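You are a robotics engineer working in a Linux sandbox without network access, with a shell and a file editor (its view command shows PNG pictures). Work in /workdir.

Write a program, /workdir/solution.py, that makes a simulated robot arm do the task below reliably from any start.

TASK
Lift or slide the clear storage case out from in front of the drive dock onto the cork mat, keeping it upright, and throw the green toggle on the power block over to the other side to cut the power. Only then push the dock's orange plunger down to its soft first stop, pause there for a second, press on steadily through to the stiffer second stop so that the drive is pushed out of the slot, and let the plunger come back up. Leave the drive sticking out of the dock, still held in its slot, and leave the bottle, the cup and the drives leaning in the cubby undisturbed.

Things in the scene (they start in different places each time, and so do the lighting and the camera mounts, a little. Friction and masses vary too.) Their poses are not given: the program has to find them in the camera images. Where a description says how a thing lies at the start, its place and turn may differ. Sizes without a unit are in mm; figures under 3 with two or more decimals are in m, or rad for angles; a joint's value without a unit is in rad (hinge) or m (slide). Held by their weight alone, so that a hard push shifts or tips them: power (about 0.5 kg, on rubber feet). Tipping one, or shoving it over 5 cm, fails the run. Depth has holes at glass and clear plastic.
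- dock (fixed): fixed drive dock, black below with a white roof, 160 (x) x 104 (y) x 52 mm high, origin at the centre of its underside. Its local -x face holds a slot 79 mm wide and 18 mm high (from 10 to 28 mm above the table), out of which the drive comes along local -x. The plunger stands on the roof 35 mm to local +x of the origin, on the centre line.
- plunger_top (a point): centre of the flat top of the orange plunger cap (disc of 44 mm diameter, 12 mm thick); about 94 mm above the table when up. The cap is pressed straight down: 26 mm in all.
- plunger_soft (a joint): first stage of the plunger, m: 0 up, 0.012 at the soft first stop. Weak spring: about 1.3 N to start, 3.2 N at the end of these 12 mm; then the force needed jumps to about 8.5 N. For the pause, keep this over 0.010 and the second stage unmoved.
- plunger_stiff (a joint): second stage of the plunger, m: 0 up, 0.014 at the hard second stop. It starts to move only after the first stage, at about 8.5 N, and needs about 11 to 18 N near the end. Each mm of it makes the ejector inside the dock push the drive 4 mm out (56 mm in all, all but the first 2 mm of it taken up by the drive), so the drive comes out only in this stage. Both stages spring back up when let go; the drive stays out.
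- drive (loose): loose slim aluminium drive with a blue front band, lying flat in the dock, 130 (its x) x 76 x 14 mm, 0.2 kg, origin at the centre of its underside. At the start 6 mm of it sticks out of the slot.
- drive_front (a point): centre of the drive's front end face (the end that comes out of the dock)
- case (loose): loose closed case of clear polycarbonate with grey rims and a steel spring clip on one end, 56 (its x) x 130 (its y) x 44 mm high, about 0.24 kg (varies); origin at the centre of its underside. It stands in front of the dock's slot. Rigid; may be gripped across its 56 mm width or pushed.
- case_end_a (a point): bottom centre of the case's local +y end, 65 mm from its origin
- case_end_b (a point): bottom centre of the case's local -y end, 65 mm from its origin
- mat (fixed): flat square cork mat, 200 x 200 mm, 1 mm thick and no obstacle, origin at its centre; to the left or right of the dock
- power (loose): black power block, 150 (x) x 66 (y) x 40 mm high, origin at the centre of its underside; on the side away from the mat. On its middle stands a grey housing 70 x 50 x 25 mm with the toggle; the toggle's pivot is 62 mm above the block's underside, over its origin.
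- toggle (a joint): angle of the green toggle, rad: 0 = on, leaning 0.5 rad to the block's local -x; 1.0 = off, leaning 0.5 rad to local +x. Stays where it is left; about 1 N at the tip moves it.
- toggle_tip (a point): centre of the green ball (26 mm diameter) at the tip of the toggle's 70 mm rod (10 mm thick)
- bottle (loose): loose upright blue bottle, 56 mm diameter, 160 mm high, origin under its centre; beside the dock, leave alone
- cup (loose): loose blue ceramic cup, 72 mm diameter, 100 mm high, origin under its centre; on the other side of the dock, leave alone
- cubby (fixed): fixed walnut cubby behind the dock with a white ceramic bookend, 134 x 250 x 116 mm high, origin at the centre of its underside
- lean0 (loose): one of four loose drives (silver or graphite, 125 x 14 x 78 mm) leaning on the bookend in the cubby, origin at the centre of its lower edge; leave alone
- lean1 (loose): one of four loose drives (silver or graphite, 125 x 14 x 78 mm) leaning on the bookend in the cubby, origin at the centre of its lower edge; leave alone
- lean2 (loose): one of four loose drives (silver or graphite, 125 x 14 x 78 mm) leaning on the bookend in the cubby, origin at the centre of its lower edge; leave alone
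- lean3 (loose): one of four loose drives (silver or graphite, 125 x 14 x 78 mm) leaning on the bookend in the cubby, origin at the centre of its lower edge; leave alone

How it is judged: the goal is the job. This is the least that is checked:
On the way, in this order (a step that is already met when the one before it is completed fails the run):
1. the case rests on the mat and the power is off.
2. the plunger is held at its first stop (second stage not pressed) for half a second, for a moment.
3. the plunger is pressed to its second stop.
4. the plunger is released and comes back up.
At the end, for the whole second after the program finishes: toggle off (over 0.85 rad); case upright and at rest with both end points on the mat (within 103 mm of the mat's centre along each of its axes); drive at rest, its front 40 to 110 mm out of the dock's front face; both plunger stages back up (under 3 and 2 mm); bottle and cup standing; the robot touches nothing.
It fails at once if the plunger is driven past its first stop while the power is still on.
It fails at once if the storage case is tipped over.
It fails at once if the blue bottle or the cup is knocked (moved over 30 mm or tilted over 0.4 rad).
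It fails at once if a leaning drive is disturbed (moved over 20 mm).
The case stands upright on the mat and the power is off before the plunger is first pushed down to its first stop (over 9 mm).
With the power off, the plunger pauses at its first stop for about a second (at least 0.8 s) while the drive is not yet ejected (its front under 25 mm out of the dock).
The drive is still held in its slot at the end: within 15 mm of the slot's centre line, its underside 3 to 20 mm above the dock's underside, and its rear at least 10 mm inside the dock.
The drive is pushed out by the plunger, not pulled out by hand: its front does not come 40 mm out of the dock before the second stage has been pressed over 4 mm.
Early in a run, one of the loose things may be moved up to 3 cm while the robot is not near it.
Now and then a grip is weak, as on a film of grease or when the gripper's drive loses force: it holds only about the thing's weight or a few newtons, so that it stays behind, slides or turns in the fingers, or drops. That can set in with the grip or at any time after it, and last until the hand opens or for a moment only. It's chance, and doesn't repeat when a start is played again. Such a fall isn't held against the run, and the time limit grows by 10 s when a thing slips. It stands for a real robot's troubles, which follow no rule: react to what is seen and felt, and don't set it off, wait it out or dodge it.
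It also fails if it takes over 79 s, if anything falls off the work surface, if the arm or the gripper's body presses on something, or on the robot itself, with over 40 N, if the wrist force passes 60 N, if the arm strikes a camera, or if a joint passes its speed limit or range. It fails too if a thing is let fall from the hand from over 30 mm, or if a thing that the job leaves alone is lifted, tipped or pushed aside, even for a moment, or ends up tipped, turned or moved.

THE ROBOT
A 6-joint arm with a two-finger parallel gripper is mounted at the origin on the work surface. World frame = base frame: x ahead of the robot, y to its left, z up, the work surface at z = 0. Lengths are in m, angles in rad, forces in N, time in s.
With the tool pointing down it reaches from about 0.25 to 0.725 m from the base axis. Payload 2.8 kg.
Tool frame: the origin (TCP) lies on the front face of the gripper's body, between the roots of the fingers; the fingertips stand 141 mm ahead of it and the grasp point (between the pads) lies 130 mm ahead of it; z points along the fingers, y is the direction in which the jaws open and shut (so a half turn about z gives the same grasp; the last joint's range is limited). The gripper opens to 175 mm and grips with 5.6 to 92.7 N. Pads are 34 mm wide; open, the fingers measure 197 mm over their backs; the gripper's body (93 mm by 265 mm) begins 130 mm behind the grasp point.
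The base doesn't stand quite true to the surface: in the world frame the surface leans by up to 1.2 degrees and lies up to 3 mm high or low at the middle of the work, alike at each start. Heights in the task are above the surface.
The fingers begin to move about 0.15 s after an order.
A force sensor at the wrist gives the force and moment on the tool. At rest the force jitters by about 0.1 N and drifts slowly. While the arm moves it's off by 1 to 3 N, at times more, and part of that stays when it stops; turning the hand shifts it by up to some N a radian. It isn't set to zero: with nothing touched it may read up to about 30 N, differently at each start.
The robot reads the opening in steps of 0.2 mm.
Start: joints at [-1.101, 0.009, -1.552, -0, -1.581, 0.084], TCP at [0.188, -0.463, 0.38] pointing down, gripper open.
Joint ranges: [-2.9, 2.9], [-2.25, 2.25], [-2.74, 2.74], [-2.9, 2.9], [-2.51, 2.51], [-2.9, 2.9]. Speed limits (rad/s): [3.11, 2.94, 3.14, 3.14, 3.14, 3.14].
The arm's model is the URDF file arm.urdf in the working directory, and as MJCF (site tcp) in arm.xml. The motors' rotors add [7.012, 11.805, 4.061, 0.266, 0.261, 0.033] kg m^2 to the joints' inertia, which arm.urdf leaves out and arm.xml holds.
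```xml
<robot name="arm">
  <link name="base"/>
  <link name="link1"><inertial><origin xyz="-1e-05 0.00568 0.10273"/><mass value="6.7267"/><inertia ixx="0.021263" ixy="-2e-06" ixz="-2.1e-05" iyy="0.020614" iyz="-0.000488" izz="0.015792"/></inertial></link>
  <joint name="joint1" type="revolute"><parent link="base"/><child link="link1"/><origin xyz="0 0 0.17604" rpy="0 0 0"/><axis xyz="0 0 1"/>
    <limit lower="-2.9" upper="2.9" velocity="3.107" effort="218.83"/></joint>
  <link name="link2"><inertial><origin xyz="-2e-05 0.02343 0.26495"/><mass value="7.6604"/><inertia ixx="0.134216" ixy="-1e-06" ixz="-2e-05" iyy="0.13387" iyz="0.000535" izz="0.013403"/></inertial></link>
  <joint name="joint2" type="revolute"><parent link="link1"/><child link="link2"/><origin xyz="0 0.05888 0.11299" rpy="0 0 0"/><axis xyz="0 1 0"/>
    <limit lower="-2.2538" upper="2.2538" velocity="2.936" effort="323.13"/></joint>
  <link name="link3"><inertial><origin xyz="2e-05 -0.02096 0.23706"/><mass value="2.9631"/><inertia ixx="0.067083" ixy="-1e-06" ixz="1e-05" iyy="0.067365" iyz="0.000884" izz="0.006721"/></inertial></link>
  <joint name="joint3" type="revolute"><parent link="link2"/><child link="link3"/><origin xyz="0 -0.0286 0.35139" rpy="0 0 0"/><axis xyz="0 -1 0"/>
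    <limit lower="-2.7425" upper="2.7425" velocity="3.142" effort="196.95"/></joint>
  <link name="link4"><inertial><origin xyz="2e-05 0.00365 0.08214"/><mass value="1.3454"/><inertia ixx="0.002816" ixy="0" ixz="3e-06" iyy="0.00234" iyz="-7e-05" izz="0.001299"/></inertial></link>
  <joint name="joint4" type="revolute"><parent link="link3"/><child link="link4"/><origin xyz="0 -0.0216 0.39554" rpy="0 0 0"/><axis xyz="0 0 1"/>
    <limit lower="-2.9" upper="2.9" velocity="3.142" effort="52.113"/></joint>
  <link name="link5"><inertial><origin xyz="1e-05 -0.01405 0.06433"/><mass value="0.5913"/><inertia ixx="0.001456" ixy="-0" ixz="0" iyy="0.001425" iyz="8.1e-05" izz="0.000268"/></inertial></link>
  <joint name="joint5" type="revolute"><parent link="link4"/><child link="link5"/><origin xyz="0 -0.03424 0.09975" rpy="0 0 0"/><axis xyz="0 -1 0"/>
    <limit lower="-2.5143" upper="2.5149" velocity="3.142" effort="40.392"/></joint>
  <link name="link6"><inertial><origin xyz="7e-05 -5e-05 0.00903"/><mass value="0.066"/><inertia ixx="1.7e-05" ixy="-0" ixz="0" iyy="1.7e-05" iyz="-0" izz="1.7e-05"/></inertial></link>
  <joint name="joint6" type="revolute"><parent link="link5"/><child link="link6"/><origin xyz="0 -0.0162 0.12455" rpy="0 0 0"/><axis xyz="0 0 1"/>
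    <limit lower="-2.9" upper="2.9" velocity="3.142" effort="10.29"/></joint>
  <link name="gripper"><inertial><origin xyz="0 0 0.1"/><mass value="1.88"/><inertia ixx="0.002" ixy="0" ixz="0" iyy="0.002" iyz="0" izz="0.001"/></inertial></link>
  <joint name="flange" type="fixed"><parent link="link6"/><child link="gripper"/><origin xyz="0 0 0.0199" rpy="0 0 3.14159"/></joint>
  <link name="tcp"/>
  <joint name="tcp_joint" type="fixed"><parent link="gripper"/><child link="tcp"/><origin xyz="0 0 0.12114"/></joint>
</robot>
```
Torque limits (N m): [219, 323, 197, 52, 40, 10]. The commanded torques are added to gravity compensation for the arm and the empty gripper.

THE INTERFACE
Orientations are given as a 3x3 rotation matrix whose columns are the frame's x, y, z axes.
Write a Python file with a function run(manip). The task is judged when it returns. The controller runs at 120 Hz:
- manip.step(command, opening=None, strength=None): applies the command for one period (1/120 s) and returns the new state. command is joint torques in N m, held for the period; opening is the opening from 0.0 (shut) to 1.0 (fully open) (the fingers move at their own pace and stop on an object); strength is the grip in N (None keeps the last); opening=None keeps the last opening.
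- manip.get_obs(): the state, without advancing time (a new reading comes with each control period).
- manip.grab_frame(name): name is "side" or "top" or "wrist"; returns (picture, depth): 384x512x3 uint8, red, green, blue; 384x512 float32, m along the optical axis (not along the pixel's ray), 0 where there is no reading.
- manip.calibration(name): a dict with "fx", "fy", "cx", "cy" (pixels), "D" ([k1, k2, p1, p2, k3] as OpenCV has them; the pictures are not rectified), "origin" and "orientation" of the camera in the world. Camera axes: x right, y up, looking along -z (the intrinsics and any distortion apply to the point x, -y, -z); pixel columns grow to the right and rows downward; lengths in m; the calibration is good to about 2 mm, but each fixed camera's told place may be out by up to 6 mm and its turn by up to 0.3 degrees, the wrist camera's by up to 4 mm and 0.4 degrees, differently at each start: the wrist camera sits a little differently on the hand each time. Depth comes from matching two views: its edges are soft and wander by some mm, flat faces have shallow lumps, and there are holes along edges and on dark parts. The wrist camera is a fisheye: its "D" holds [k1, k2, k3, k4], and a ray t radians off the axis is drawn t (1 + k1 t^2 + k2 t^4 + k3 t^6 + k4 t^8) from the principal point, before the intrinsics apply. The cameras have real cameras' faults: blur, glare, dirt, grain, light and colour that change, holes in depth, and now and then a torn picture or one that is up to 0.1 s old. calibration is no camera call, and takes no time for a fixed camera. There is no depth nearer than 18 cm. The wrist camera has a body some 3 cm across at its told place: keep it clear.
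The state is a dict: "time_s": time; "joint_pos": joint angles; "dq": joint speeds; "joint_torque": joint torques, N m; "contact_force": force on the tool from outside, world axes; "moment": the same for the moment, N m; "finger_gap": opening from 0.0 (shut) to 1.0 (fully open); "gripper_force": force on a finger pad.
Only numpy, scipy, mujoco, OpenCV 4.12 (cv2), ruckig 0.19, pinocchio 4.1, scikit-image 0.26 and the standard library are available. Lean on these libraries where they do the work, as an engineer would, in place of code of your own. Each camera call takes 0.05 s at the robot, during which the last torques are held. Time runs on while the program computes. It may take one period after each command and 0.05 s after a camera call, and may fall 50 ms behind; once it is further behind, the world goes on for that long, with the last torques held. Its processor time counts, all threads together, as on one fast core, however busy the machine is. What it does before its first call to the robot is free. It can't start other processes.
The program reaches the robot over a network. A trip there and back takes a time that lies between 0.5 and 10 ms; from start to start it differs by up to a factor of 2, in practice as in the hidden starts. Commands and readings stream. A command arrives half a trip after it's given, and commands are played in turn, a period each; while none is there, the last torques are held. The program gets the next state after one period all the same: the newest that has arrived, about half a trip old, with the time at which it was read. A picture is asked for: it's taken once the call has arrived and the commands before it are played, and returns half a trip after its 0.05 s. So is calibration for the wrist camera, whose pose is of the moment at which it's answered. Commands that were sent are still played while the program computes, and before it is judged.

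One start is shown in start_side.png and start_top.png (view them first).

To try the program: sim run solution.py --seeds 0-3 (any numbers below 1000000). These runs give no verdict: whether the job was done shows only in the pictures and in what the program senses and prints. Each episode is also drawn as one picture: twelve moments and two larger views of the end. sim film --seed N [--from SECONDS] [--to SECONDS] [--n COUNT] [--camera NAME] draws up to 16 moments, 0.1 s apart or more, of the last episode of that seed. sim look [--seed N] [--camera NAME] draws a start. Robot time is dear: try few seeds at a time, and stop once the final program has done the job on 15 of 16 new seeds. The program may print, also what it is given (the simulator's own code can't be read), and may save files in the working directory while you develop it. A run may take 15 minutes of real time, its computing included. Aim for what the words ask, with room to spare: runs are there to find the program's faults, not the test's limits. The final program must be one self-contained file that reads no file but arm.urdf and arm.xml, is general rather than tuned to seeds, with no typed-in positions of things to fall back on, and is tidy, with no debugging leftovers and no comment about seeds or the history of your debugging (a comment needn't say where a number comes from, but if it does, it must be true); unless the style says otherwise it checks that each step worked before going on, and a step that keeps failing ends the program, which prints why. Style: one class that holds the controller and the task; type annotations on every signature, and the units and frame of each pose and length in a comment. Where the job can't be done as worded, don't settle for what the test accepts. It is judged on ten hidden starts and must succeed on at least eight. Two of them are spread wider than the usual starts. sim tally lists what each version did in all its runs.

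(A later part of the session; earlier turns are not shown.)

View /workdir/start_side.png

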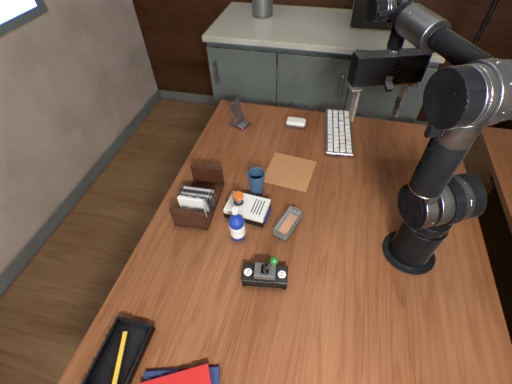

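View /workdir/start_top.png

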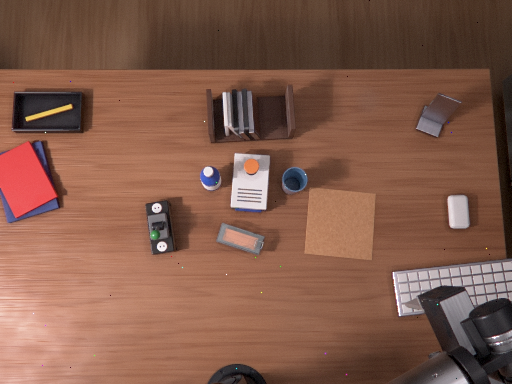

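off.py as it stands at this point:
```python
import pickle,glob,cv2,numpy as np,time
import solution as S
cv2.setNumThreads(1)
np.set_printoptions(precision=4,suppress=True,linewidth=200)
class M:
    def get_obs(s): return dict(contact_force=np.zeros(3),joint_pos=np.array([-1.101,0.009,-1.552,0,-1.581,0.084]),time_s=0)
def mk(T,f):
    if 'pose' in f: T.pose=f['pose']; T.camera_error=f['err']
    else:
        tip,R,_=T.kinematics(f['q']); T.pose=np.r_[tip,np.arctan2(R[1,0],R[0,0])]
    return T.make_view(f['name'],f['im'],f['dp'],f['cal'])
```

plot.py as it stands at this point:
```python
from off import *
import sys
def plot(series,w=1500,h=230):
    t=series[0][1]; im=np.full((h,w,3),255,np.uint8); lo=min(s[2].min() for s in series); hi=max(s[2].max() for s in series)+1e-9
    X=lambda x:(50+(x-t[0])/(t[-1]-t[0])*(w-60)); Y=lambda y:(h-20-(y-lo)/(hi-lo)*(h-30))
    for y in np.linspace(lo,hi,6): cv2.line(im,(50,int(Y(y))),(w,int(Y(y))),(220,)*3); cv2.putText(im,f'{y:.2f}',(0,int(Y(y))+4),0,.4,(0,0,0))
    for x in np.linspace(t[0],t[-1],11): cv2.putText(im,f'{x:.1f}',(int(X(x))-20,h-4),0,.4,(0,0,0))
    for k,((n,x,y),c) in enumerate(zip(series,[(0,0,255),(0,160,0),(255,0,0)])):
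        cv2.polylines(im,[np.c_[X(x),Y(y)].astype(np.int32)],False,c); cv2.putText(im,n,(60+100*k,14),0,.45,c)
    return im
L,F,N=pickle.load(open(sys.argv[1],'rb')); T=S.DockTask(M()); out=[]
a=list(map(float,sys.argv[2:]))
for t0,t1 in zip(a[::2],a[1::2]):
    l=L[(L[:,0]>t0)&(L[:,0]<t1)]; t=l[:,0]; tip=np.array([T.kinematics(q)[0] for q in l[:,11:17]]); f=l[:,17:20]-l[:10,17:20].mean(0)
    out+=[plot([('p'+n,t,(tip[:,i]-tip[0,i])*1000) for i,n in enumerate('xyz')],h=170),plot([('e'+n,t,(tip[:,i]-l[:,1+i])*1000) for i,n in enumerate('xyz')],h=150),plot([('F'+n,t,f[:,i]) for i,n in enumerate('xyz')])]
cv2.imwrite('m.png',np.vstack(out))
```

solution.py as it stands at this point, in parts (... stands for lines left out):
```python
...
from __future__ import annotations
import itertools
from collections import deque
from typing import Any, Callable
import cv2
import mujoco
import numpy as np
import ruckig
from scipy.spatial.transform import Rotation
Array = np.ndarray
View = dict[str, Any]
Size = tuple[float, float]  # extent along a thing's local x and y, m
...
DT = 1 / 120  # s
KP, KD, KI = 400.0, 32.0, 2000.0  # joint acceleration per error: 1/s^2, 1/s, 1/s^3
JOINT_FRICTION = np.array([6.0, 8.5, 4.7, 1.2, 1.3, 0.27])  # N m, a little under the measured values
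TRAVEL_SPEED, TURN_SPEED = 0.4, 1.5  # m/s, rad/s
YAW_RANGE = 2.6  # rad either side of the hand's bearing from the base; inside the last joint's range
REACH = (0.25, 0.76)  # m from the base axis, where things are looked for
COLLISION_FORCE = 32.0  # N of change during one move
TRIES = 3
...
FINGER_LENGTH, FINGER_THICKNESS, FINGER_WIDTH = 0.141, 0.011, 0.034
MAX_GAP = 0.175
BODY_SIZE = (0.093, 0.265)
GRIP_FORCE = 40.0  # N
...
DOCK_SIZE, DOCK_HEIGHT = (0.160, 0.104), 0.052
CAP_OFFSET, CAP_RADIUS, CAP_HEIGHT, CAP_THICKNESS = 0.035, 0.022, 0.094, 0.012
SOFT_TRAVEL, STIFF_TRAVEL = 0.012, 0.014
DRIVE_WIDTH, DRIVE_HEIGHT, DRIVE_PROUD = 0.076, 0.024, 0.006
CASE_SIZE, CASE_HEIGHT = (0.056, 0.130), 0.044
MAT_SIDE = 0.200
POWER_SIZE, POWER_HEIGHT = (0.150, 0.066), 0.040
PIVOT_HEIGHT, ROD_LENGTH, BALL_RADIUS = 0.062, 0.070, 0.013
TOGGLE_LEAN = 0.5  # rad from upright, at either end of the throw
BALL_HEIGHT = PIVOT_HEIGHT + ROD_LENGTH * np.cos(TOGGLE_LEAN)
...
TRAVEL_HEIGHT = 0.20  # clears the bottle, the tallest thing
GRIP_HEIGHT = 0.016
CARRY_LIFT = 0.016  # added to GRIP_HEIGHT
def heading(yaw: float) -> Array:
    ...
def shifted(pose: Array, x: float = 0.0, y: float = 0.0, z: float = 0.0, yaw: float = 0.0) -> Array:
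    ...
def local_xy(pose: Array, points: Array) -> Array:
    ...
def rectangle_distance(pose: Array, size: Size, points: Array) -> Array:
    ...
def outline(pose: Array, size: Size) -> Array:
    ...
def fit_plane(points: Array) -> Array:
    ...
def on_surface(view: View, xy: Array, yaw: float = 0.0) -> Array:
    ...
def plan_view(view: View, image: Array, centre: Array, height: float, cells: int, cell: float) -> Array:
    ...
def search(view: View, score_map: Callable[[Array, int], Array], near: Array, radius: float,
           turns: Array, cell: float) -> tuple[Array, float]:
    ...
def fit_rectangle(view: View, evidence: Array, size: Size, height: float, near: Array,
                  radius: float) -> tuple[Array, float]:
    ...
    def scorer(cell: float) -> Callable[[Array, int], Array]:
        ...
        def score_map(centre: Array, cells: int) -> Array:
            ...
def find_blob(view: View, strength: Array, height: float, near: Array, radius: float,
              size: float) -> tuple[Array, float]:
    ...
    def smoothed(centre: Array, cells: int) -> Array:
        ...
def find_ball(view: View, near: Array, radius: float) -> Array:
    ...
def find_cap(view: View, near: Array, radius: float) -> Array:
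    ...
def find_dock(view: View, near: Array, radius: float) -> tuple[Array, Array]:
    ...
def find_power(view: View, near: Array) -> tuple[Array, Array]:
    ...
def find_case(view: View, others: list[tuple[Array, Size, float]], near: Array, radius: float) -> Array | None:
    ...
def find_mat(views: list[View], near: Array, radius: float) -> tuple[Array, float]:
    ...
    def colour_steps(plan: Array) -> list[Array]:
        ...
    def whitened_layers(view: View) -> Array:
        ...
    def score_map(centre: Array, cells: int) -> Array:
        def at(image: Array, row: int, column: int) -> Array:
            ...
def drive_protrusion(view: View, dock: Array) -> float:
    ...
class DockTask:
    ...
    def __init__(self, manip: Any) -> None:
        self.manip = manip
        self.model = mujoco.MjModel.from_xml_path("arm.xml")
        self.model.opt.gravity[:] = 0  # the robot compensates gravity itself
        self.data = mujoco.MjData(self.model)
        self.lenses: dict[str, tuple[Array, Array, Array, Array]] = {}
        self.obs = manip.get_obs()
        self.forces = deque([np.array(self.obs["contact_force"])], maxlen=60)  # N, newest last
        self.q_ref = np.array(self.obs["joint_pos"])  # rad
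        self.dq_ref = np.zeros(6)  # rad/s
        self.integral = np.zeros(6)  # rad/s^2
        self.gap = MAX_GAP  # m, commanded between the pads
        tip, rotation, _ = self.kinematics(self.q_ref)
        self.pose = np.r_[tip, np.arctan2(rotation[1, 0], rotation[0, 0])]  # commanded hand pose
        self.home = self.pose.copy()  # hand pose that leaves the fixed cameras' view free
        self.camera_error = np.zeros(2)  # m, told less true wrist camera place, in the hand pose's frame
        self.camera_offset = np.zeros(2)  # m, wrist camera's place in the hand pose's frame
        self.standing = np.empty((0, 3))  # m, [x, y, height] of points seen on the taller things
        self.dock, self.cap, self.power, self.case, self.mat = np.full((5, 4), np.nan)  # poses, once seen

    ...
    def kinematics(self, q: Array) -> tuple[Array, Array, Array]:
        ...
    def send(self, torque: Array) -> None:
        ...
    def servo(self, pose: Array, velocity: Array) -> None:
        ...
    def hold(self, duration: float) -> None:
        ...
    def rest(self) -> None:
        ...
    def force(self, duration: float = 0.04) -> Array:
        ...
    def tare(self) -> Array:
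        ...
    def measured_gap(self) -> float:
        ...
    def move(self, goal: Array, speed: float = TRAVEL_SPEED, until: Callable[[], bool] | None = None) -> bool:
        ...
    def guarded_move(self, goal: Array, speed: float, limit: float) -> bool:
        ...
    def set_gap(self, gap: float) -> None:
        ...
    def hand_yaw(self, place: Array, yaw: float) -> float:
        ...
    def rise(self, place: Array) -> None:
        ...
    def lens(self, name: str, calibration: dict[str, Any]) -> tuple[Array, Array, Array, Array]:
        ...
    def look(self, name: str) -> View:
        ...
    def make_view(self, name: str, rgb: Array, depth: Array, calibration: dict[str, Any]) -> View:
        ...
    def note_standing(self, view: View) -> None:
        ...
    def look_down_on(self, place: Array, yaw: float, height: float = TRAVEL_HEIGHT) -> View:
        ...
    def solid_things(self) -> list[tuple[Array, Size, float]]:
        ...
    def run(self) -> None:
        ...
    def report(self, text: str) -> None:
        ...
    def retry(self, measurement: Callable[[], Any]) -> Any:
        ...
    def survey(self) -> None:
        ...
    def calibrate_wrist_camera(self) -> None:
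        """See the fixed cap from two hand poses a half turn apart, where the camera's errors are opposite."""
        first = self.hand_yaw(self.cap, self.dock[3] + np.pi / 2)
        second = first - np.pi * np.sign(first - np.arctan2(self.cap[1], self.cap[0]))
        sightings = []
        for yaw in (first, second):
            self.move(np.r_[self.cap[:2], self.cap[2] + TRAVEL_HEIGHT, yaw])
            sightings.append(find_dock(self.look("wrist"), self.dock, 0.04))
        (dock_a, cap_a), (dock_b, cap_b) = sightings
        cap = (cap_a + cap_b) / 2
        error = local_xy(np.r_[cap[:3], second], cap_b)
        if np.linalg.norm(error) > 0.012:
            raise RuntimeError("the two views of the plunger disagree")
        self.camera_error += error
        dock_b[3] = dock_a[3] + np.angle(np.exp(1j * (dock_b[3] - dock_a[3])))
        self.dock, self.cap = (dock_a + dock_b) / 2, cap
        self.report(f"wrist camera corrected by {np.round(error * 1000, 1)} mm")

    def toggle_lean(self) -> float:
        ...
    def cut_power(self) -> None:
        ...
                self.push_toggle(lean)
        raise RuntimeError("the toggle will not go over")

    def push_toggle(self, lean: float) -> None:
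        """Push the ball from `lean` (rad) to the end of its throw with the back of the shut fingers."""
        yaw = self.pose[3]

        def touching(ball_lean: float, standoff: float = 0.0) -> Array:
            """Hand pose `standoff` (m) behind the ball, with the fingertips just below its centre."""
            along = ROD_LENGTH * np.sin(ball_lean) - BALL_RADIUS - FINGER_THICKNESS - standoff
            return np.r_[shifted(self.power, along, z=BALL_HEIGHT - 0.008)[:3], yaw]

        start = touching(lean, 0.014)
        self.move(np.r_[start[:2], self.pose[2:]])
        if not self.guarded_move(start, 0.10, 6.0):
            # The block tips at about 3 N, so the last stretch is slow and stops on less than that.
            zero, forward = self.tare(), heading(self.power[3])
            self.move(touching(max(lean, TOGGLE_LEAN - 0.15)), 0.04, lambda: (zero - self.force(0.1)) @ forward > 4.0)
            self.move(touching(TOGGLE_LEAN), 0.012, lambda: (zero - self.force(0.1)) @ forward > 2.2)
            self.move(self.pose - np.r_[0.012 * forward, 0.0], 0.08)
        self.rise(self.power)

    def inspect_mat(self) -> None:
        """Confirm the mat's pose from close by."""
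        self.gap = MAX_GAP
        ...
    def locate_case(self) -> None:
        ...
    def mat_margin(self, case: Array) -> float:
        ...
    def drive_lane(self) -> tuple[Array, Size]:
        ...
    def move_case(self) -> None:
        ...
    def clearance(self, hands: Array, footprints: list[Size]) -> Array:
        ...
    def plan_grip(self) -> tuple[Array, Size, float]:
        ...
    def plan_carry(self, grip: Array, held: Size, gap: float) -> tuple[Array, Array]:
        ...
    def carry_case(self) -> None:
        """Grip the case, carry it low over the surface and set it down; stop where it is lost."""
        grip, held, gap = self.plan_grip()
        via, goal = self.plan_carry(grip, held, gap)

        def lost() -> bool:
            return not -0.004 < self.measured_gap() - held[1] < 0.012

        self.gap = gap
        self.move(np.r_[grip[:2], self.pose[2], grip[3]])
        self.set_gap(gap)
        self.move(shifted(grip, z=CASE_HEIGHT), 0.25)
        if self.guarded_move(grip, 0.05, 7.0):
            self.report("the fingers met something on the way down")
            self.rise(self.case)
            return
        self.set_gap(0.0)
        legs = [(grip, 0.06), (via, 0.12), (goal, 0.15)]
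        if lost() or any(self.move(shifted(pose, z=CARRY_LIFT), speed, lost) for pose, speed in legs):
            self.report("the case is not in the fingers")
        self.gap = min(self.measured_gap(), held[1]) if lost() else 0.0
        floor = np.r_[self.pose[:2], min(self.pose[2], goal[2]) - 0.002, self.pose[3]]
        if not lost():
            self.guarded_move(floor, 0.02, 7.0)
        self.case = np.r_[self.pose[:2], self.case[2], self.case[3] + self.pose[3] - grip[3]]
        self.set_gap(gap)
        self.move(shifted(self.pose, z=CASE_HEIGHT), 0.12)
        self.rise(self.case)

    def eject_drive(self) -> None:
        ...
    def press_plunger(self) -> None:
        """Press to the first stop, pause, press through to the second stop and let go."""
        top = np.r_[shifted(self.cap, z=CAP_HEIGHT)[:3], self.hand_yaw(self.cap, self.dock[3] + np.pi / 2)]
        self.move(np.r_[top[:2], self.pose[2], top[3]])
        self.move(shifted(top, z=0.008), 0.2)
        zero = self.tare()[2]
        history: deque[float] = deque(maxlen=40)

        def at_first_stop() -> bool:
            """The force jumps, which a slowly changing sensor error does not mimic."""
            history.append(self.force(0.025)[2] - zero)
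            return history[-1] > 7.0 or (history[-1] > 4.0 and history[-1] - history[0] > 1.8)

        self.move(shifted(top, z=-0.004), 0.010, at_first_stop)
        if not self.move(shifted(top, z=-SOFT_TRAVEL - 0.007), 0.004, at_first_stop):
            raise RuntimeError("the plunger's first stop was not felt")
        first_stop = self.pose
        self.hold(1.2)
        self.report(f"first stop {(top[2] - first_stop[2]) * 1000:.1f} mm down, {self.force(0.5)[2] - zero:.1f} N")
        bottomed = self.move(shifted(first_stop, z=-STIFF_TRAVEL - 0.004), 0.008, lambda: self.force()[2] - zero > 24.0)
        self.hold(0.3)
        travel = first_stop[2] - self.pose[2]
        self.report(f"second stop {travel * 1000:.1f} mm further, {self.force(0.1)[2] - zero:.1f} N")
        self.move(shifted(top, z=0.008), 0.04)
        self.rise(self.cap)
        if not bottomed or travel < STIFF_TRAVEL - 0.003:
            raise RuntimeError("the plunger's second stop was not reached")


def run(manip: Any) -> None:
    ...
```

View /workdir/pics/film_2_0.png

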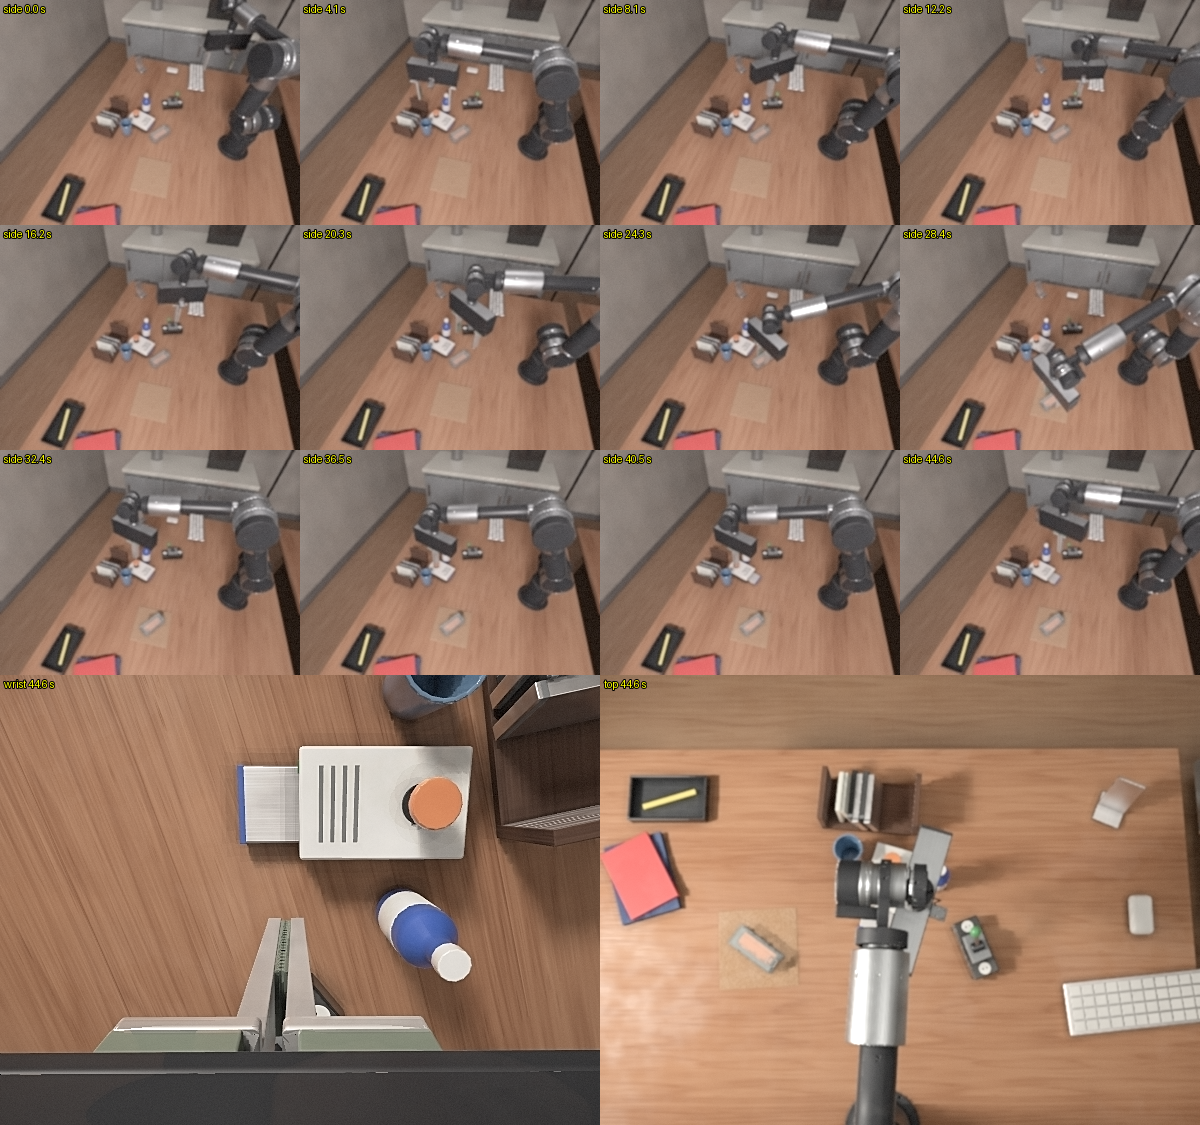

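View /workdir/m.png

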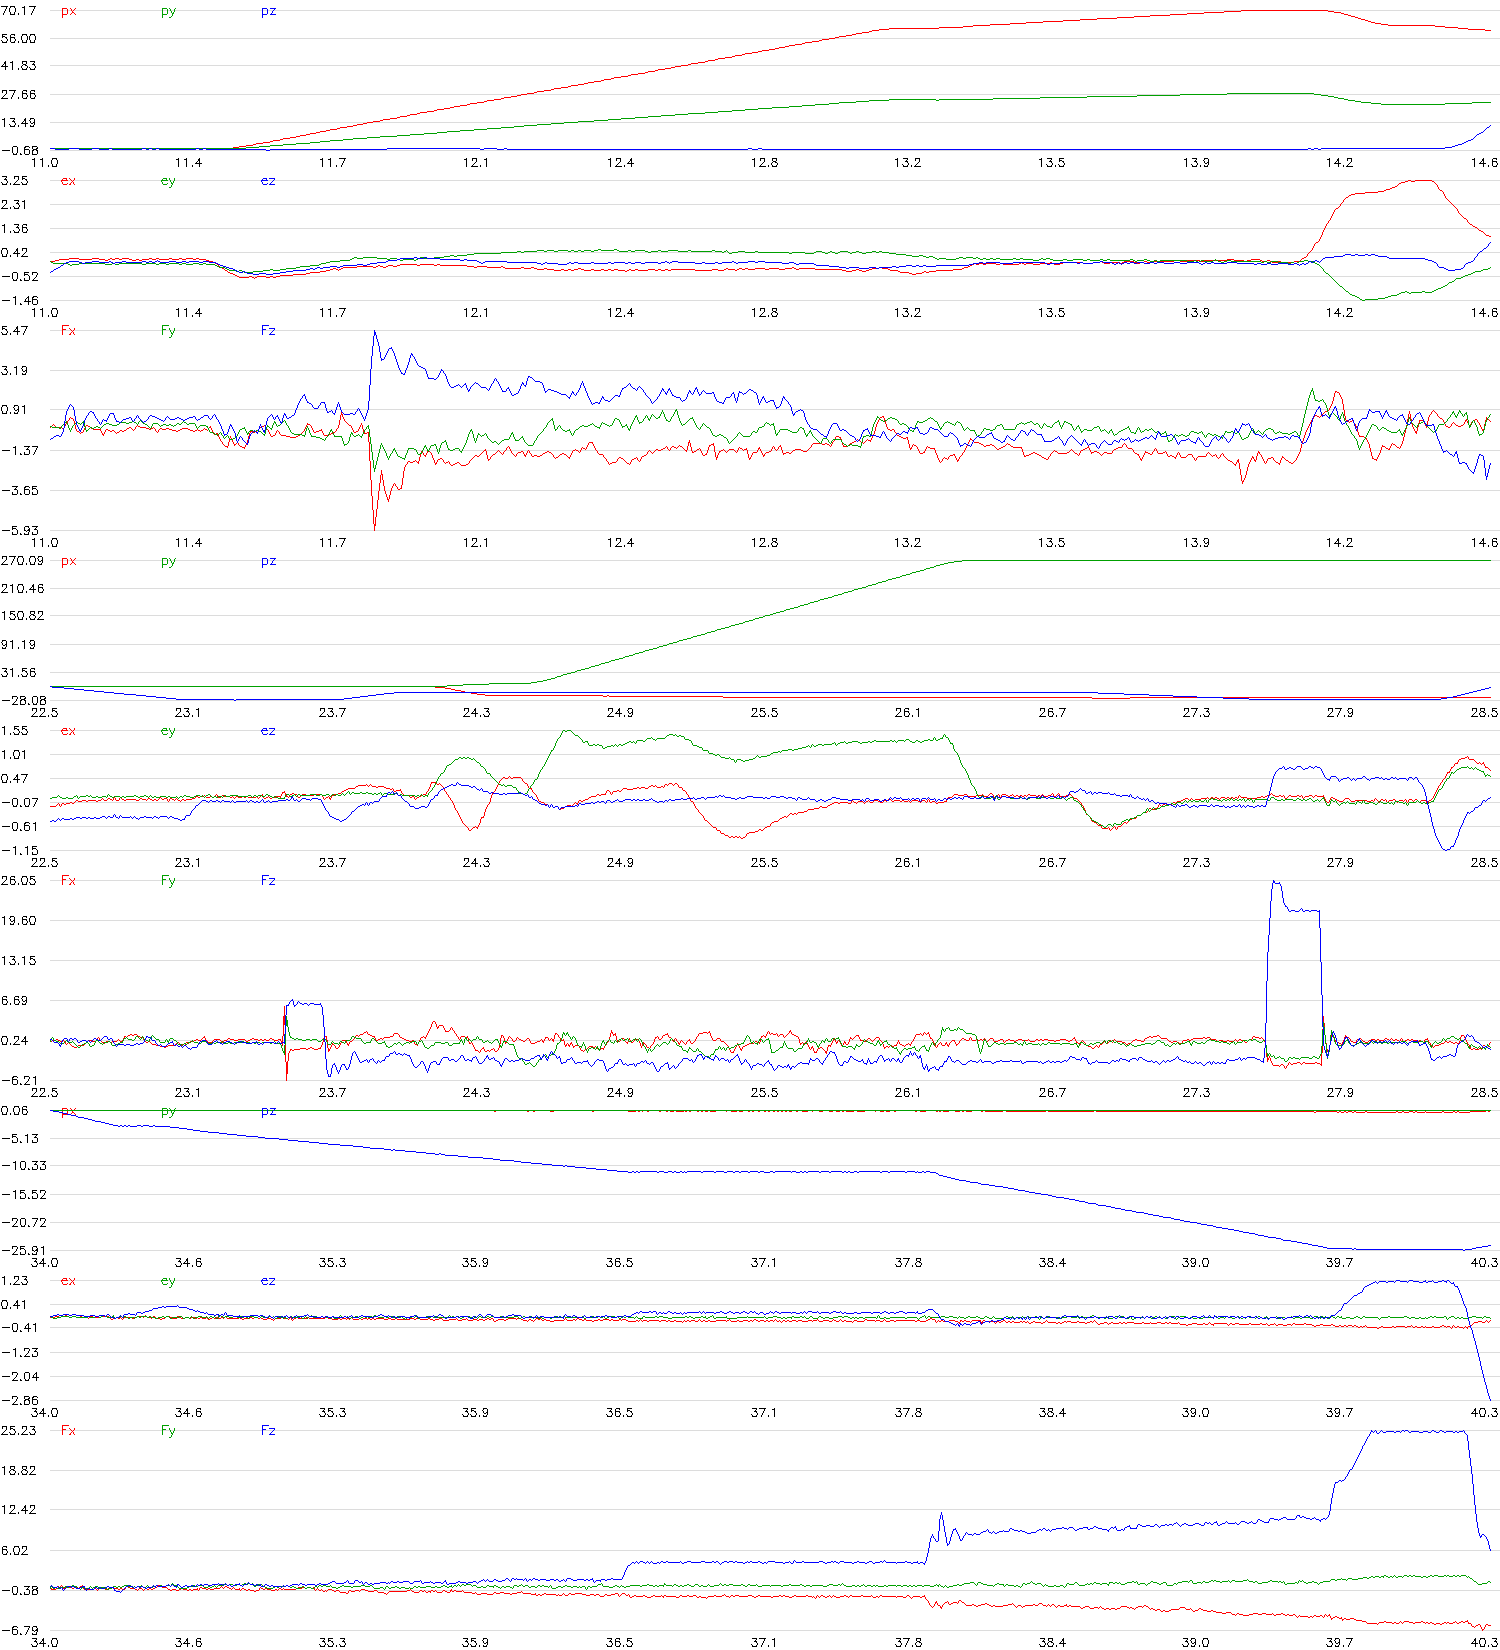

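```bash
cd /workdir; cat > t2.py <<'EOF'
from off import *
import sys
out=[]
for fn in sys.argv[1:]:
  L,F,N=pickle.load(open(fn,'rb')); T=S.DockTask(M()); row=[]
  for t,text,d in N:
    if text.startswith('toggle at'):
        f=[f for f in F if f['t']<=t][-1]; v=mk(T,f); p,b=S.find_power(v,d['power']); print(text,p,b,S.local_xy(p,b))
        im=S.plan_view(v,v['rgb'],p,.04,200,.0005).astype(np.uint8)[80:320,:,::-1].copy()
        h=S.plan_view(v,np.nan_to_num(v['height'],nan=.1),p,.04,200,.0005)[80:320]; h=cv2.cvtColor(np.clip(h*2550,0,255).astype(np.uint8),cv2.COLOR_GRAY2BGR)
        for x in (im,h): cv2.rectangle(x,(50,120-66),(350,120+66),(0,0,255)); cv2.line(x,(200,0),(200,240),(0,0,255))
        row+=[im,h]
  out.append(np.hstack((row+row)[:4]))
cv2.imwrite('m.png',np.vstack(out))
EOF
python t2.py data/run_*823.pkl
```

View /workdir/m.png

```text
toggle at 0.09 rad [ 0.4387 -0.2331 -0.0009  0.3796] [ 0.4127 -0.2434 -0.0007  0.    ] [-0.028  0.   ]
toggle at 0.99 rad [ 0.4394 -0.233  -0.001   0.3796] [ 0.4701 -0.2208 -0.0012  0.    ] [ 0.033 -0.   ]
```

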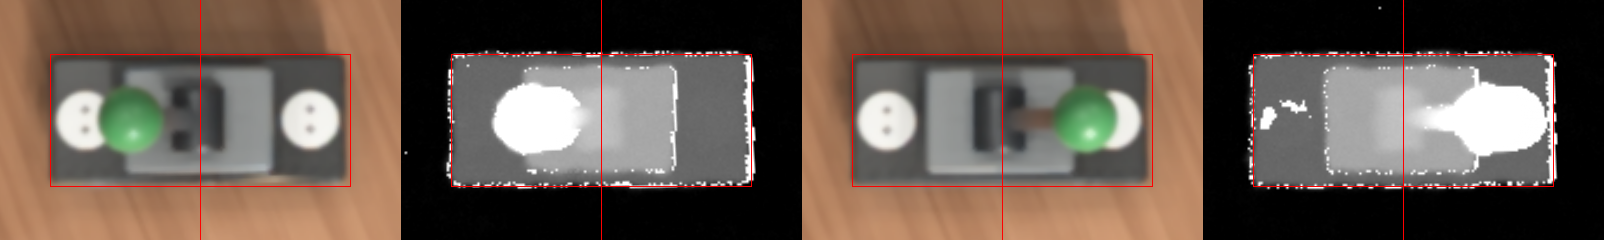

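```bash
cd /workdir; python - <<'EOF'
s=open('solution.py').read()
def rep(a,b):
    global s
    assert s.count(a)==1,a
    s=s.replace(a,b)
rep('''        def touching(ball_lean: float, standoff: float = 0.0) -> Array:
            """Hand pose `standoff` (m) behind the ball, with the fingertips just below its centre."""
            along = ROD_LENGTH * np.sin(ball_lean) - BALL_RADIUS - FINGER_THICKNESS - standoff
            return np.r_[shifted(self.power, along, z=BALL_HEIGHT - 0.008)[:3], yaw]

        start = touching(lean, 0.014)
        self.move(np.r_[start[:2], self.pose[2:]])
        if not self.guarded_move(start, 0.10, 6.0):
            # The block tips at about 3 N, so the last stretch is slow and stops on less than that.
            zero, forward = self.tare(), heading(self.power[3])
            self.move(touching(max(lean, TOGGLE_LEAN - 0.15)), 0.04, lambda: (zero - self.force(0.1)) @ forward > 4.0)
            self.move(touching(TOGGLE_LEAN), 0.012, lambda: (zero - self.force(0.1)) @ forward > 2.2)
''','''        def touching(ball_lean: float, standoff: float = 0.0, dip: float = 0.006) -> Array:
            """Hand pose `standoff` (m) behind the ball, with the fingertips `dip` (m) below BALL_HEIGHT."""
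            along = ROD_LENGTH * np.sin(ball_lean) - BALL_RADIUS - FINGER_THICKNESS - standoff
            return np.r_[shifted(self.power, along, z=BALL_HEIGHT - dip)[:3], yaw]

        start = touching(lean, 0.014)
        self.move(np.r_[start[:2], self.pose[2:]])
        if not self.guarded_move(start, 0.10, 6.0):
            # The block tips at about 3 N. The last stretch is slow, stops on less than that, and
            # slopes down with the ball so that the finger's friction does not lift the block.
            zero, forward = self.tare(), heading(self.power[3])
            self.move(touching(max(lean, 0.2)), 0.03, lambda: (zero - self.force(0.15)) @ forward > 4.5)
            self.move(touching(TOGGLE_LEAN, dip=0.012), 0.015, lambda: (zero - self.force(0.1)) @ forward > 2.6)
''')
rep('''        sightings = []
''','''        sightings, planes = [], []
''')
rep('''            sightings.append(find_dock(self.look("wrist"), self.dock, 0.04))
''','''            view = self.look("wrist")
            sightings.append(find_dock(view, self.dock, 0.04))
            planes.append(view["plane"])
''')
rep('''        self.camera_error += error
''','''        self.camera_error += error
        self.up = np.r_[-np.mean(planes, axis=0)[:2], 1.0, 0.0]
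''')
rep('''        self.standing = np.empty''','''        self.up = np.array([0.0, 0.0, 1.0, 0.0])  # change of pose per m along the surface's normal
        self.standing = np.empty''')
rep("self.move(shifted(top, z=0.008), 0.2)","self.move(top + 0.008 * self.up, 0.2)")
rep("self.move(shifted(top, z=-0.004), 0.010","self.move(top - 0.004 * self.up, 0.010")
rep("shifted(top, z=-SOFT_TRAVEL - 0.007)","top - (SOFT_TRAVEL + 0.007) * self.up")
rep("shifted(first_stop, z=-STIFF_TRAVEL - 0.004)","first_stop - (STIFF_TRAVEL + 0.004) * self.up")
rep("self.move(shifted(top, z=0.008), 0.04)","self.move(top + 0.008 * self.up, 0.04)")
rep("self.guarded_move(floor, 0.02, 7.0)","self.guarded_move(floor, 0.012, 6.0)")
open('solution.py','w').write(s)
EOF
cat solution.py devtail.py > dev.py; sim run dev.py --seeds 11,15,2,9
```

```text
seed 11: ran (44.96 s, 0.49 s of it while the program computed)
  peaks (forces smoothed over 0.04 s; joint_speed as a share of its limit): {'wrist_N': 26.83, 'joint_speed': 0.49}
  printed:
      0.6 s  survey: mat score 2.00
      6.0 s  wrist camera corrected by [-3.6 -2.7] mm
      7.9 s  toggle at 0.17 rad
     15.5 s  toggle at 1.01 rad
     18.2 s  mat score 3.01, moved 0 mm
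     19.7 s  case ends -226 mm inside the mat, -38 mm from the drive's way
       grip [ 0.435 -0.059  0.012  1.296] (0.13, 0.056) 0.088 via [ 0.358 -0.037  0.012  1.296] goal [ 0.472 -0.325  0.012  1.558] mat [ 0.472 -0.325 -0.004 -0.057]
     31.8 s  case ends 34 mm inside the mat, 138 mm from the drive's way
     38.3 s  first stop 9.5 mm down, 5.4 N
     40.6 s  second stop 15.6 mm further, 26.6 N
     43.2 s  drive 61 mm out, cap 94 mm high
     43.2 s  done
    data/run_1799218817_961.pkl
seed 15: ran (44.19 s, 0.46 s of it while the program computed)
  peaks (forces smoothed over 0.04 s; joint_speed as a share of its limit): {'wrist_N': 27.57, 'joint_speed': 0.59}
  printed:
      0.6 s  survey: mat score 1.92
      6.5 s  wrist camera corrected by [-1.3  4. ] mm
      8.9 s  toggle at 0.17 rad
     16.5 s  toggle at 1.01 rad
     19.0 s  mat score 2.41, moved 10 mm
     20.1 s  case ends -55 mm inside the mat, -38 mm from the drive's way
       grip [0.452 0.213 0.014 1.545] (0.13, 0.056) 0.088 via [0.433 0.218 0.014 1.545] goal [0.49  0.33  0.014 0.497] mat [ 0.493  0.311 -0.002  0.14 ]
     30.5 s  case ends 39 mm inside the mat, 39 mm from the drive's way
     37.4 s  first stop 11.8 mm down, 5.6 N
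     39.7 s  second stop 15.6 mm further, 27.4 N
     42.5 s  drive 63 mm out, cap 94 mm high
     42.5 s  done
    data/run_1799218815_23.pkl
seed 2: ran (55.83 s, 0.45 s of it while the program computed)
  peaks (forces smoothed over 0.04 s; joint_speed as a share of its limit): {'wrist_N': 27.04, 'joint_speed': 0.49}
  printed:
      0.6 s  survey: mat score 3.08
      6.2 s  wrist camera corrected by [-3.7 -1.3] mm
      7.9 s  toggle at 0.03 rad
     13.1 s  toggle at 0.07 rad
     18.2 s  toggle at 0.12 rad
     26.0 s  toggle at 1.01 rad
     28.5 s  mat score 2.73, moved 5 mm
     30.1 s  case ends -289 mm inside the mat, -34 mm from the drive's way
       grip [0.439 0.027 0.012 1.073] (0.13, 0.056) 0.088 via [0.362 0.046 0.012 1.073] goal [ 0.497 -0.309  0.01   1.073] mat [ 0.497 -0.309 -0.006 -0.092]
     42.7 s  case ends 40 mm inside the mat, 202 mm from the drive's way
     49.2 s  first stop 8.5 mm down, 5.7 N
     51.5 s  second stop 15.5 mm further, 26.6 N
     54.1 s  drive 61 mm out, cap 94 mm high
     54.1 s  done
    data/run_1799218842_887.pkl
seed 9: ran (48.28 s, 0.53 s of it while the program computed)
  peaks (forces smoothed over 0.04 s; joint_speed as a share of its limit): {'wrist_N': 27.12, 'joint_speed': 0.49}
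  printed:
      0.6 s  survey: mat score 3.55
      6.1 s  wrist camera corrected by [ 1.3 -2.3] mm
      8.7 s  toggle at 0.07 rad
     16.6 s  toggle at 1.01 rad
     19.0 s  mat score 3.26, moved 5 mm
     20.9 s  case ends -358 mm inside the mat, -35 mm from the drive's way
       grip [ 0.415 -0.079  0.018  1.44 ] (0.13, 0.056) 0.088 via [ 0.365 -0.087  0.018  1.44 ] goal [0.484 0.332 0.019 1.44 ] mat [0.484 0.332 0.003 0.196]
     33.6 s  case ends 38 mm inside the mat, 287 mm from the drive's way
     41.5 s  first stop 14.9 mm down, 5.6 N
     43.8 s  second stop 15.6 mm further, 26.6 N
     46.6 s  drive 62 mm out, cap 93 mm high
     46.6 s  done
    data/run_1799218822_117.pkl
seed 2 drawn, picture: /workdir/pics/film_6_2.png
seed 9 drawn, picture: /workdir/pics/film_6_9.png
seed 11 drawn, picture: /workdir/pics/film_6_11.png
seed 15 drawn, picture: /workdir/pics/film_6_15.png
4 run
```

```bash
cd /workdir; python t2.py data/run_*_887.pkl data/run_*_961.pkl data/run_*_117.pkl; cp m.png m2.png; python plot.py data/run_*_887.pkl 9.8 12.2 15 17.3 20 25
```

View /workdir/m.png

View /workdir/m2.png

View /workdir/pics/film_6_15.png

```text
toggle at 0.03 rad [ 0.5378  0.3543 -0.0056 -0.4843] [ 0.5104  0.371  -0.0052  0.    ] [-0.032  0.002]
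toggle at 0.07 rad [ 0.5374  0.3547 -0.0055 -0.4843] [ 0.5127  0.3699 -0.0052  0.    ] [-0.029  0.002]
toggle at 0.12 rad [ 0.5383  0.3547 -0.0055 -0.4843] [ 0.5152  0.3687 -0.0052  0.    ] [-0.027   0.0017]
toggle at 1.01 rad [ 0.5375  0.355  -0.0055 -0.4843] [ 0.5686  0.3409 -0.0059  0.    ] [0.034 0.002]
toggle at 0.17 rad [ 0.4959  0.385  -0.0041  0.5105] [ 0.4758  0.3737 -0.0039  0.    ] [-0.023 -0.   ]
toggle at 1.01 rad [ 0.4962  0.3858 -0.0041  0.5105] [ 0.5258  0.4024 -0.0044  0.    ] [ 0.034 -0.   ]
toggle at 0.07 rad [ 0.5125 -0.2852  0.0009  0.5105] [ 0.4872 -0.2994  0.0012  0.    ] [-0.029 -0.   ]
toggle at 1.01 rad [ 0.5123 -0.2855  0.0009  0.5105] [ 0.542  -0.2689  0.0004  0.    ] [ 0.034 -0.   ]
```

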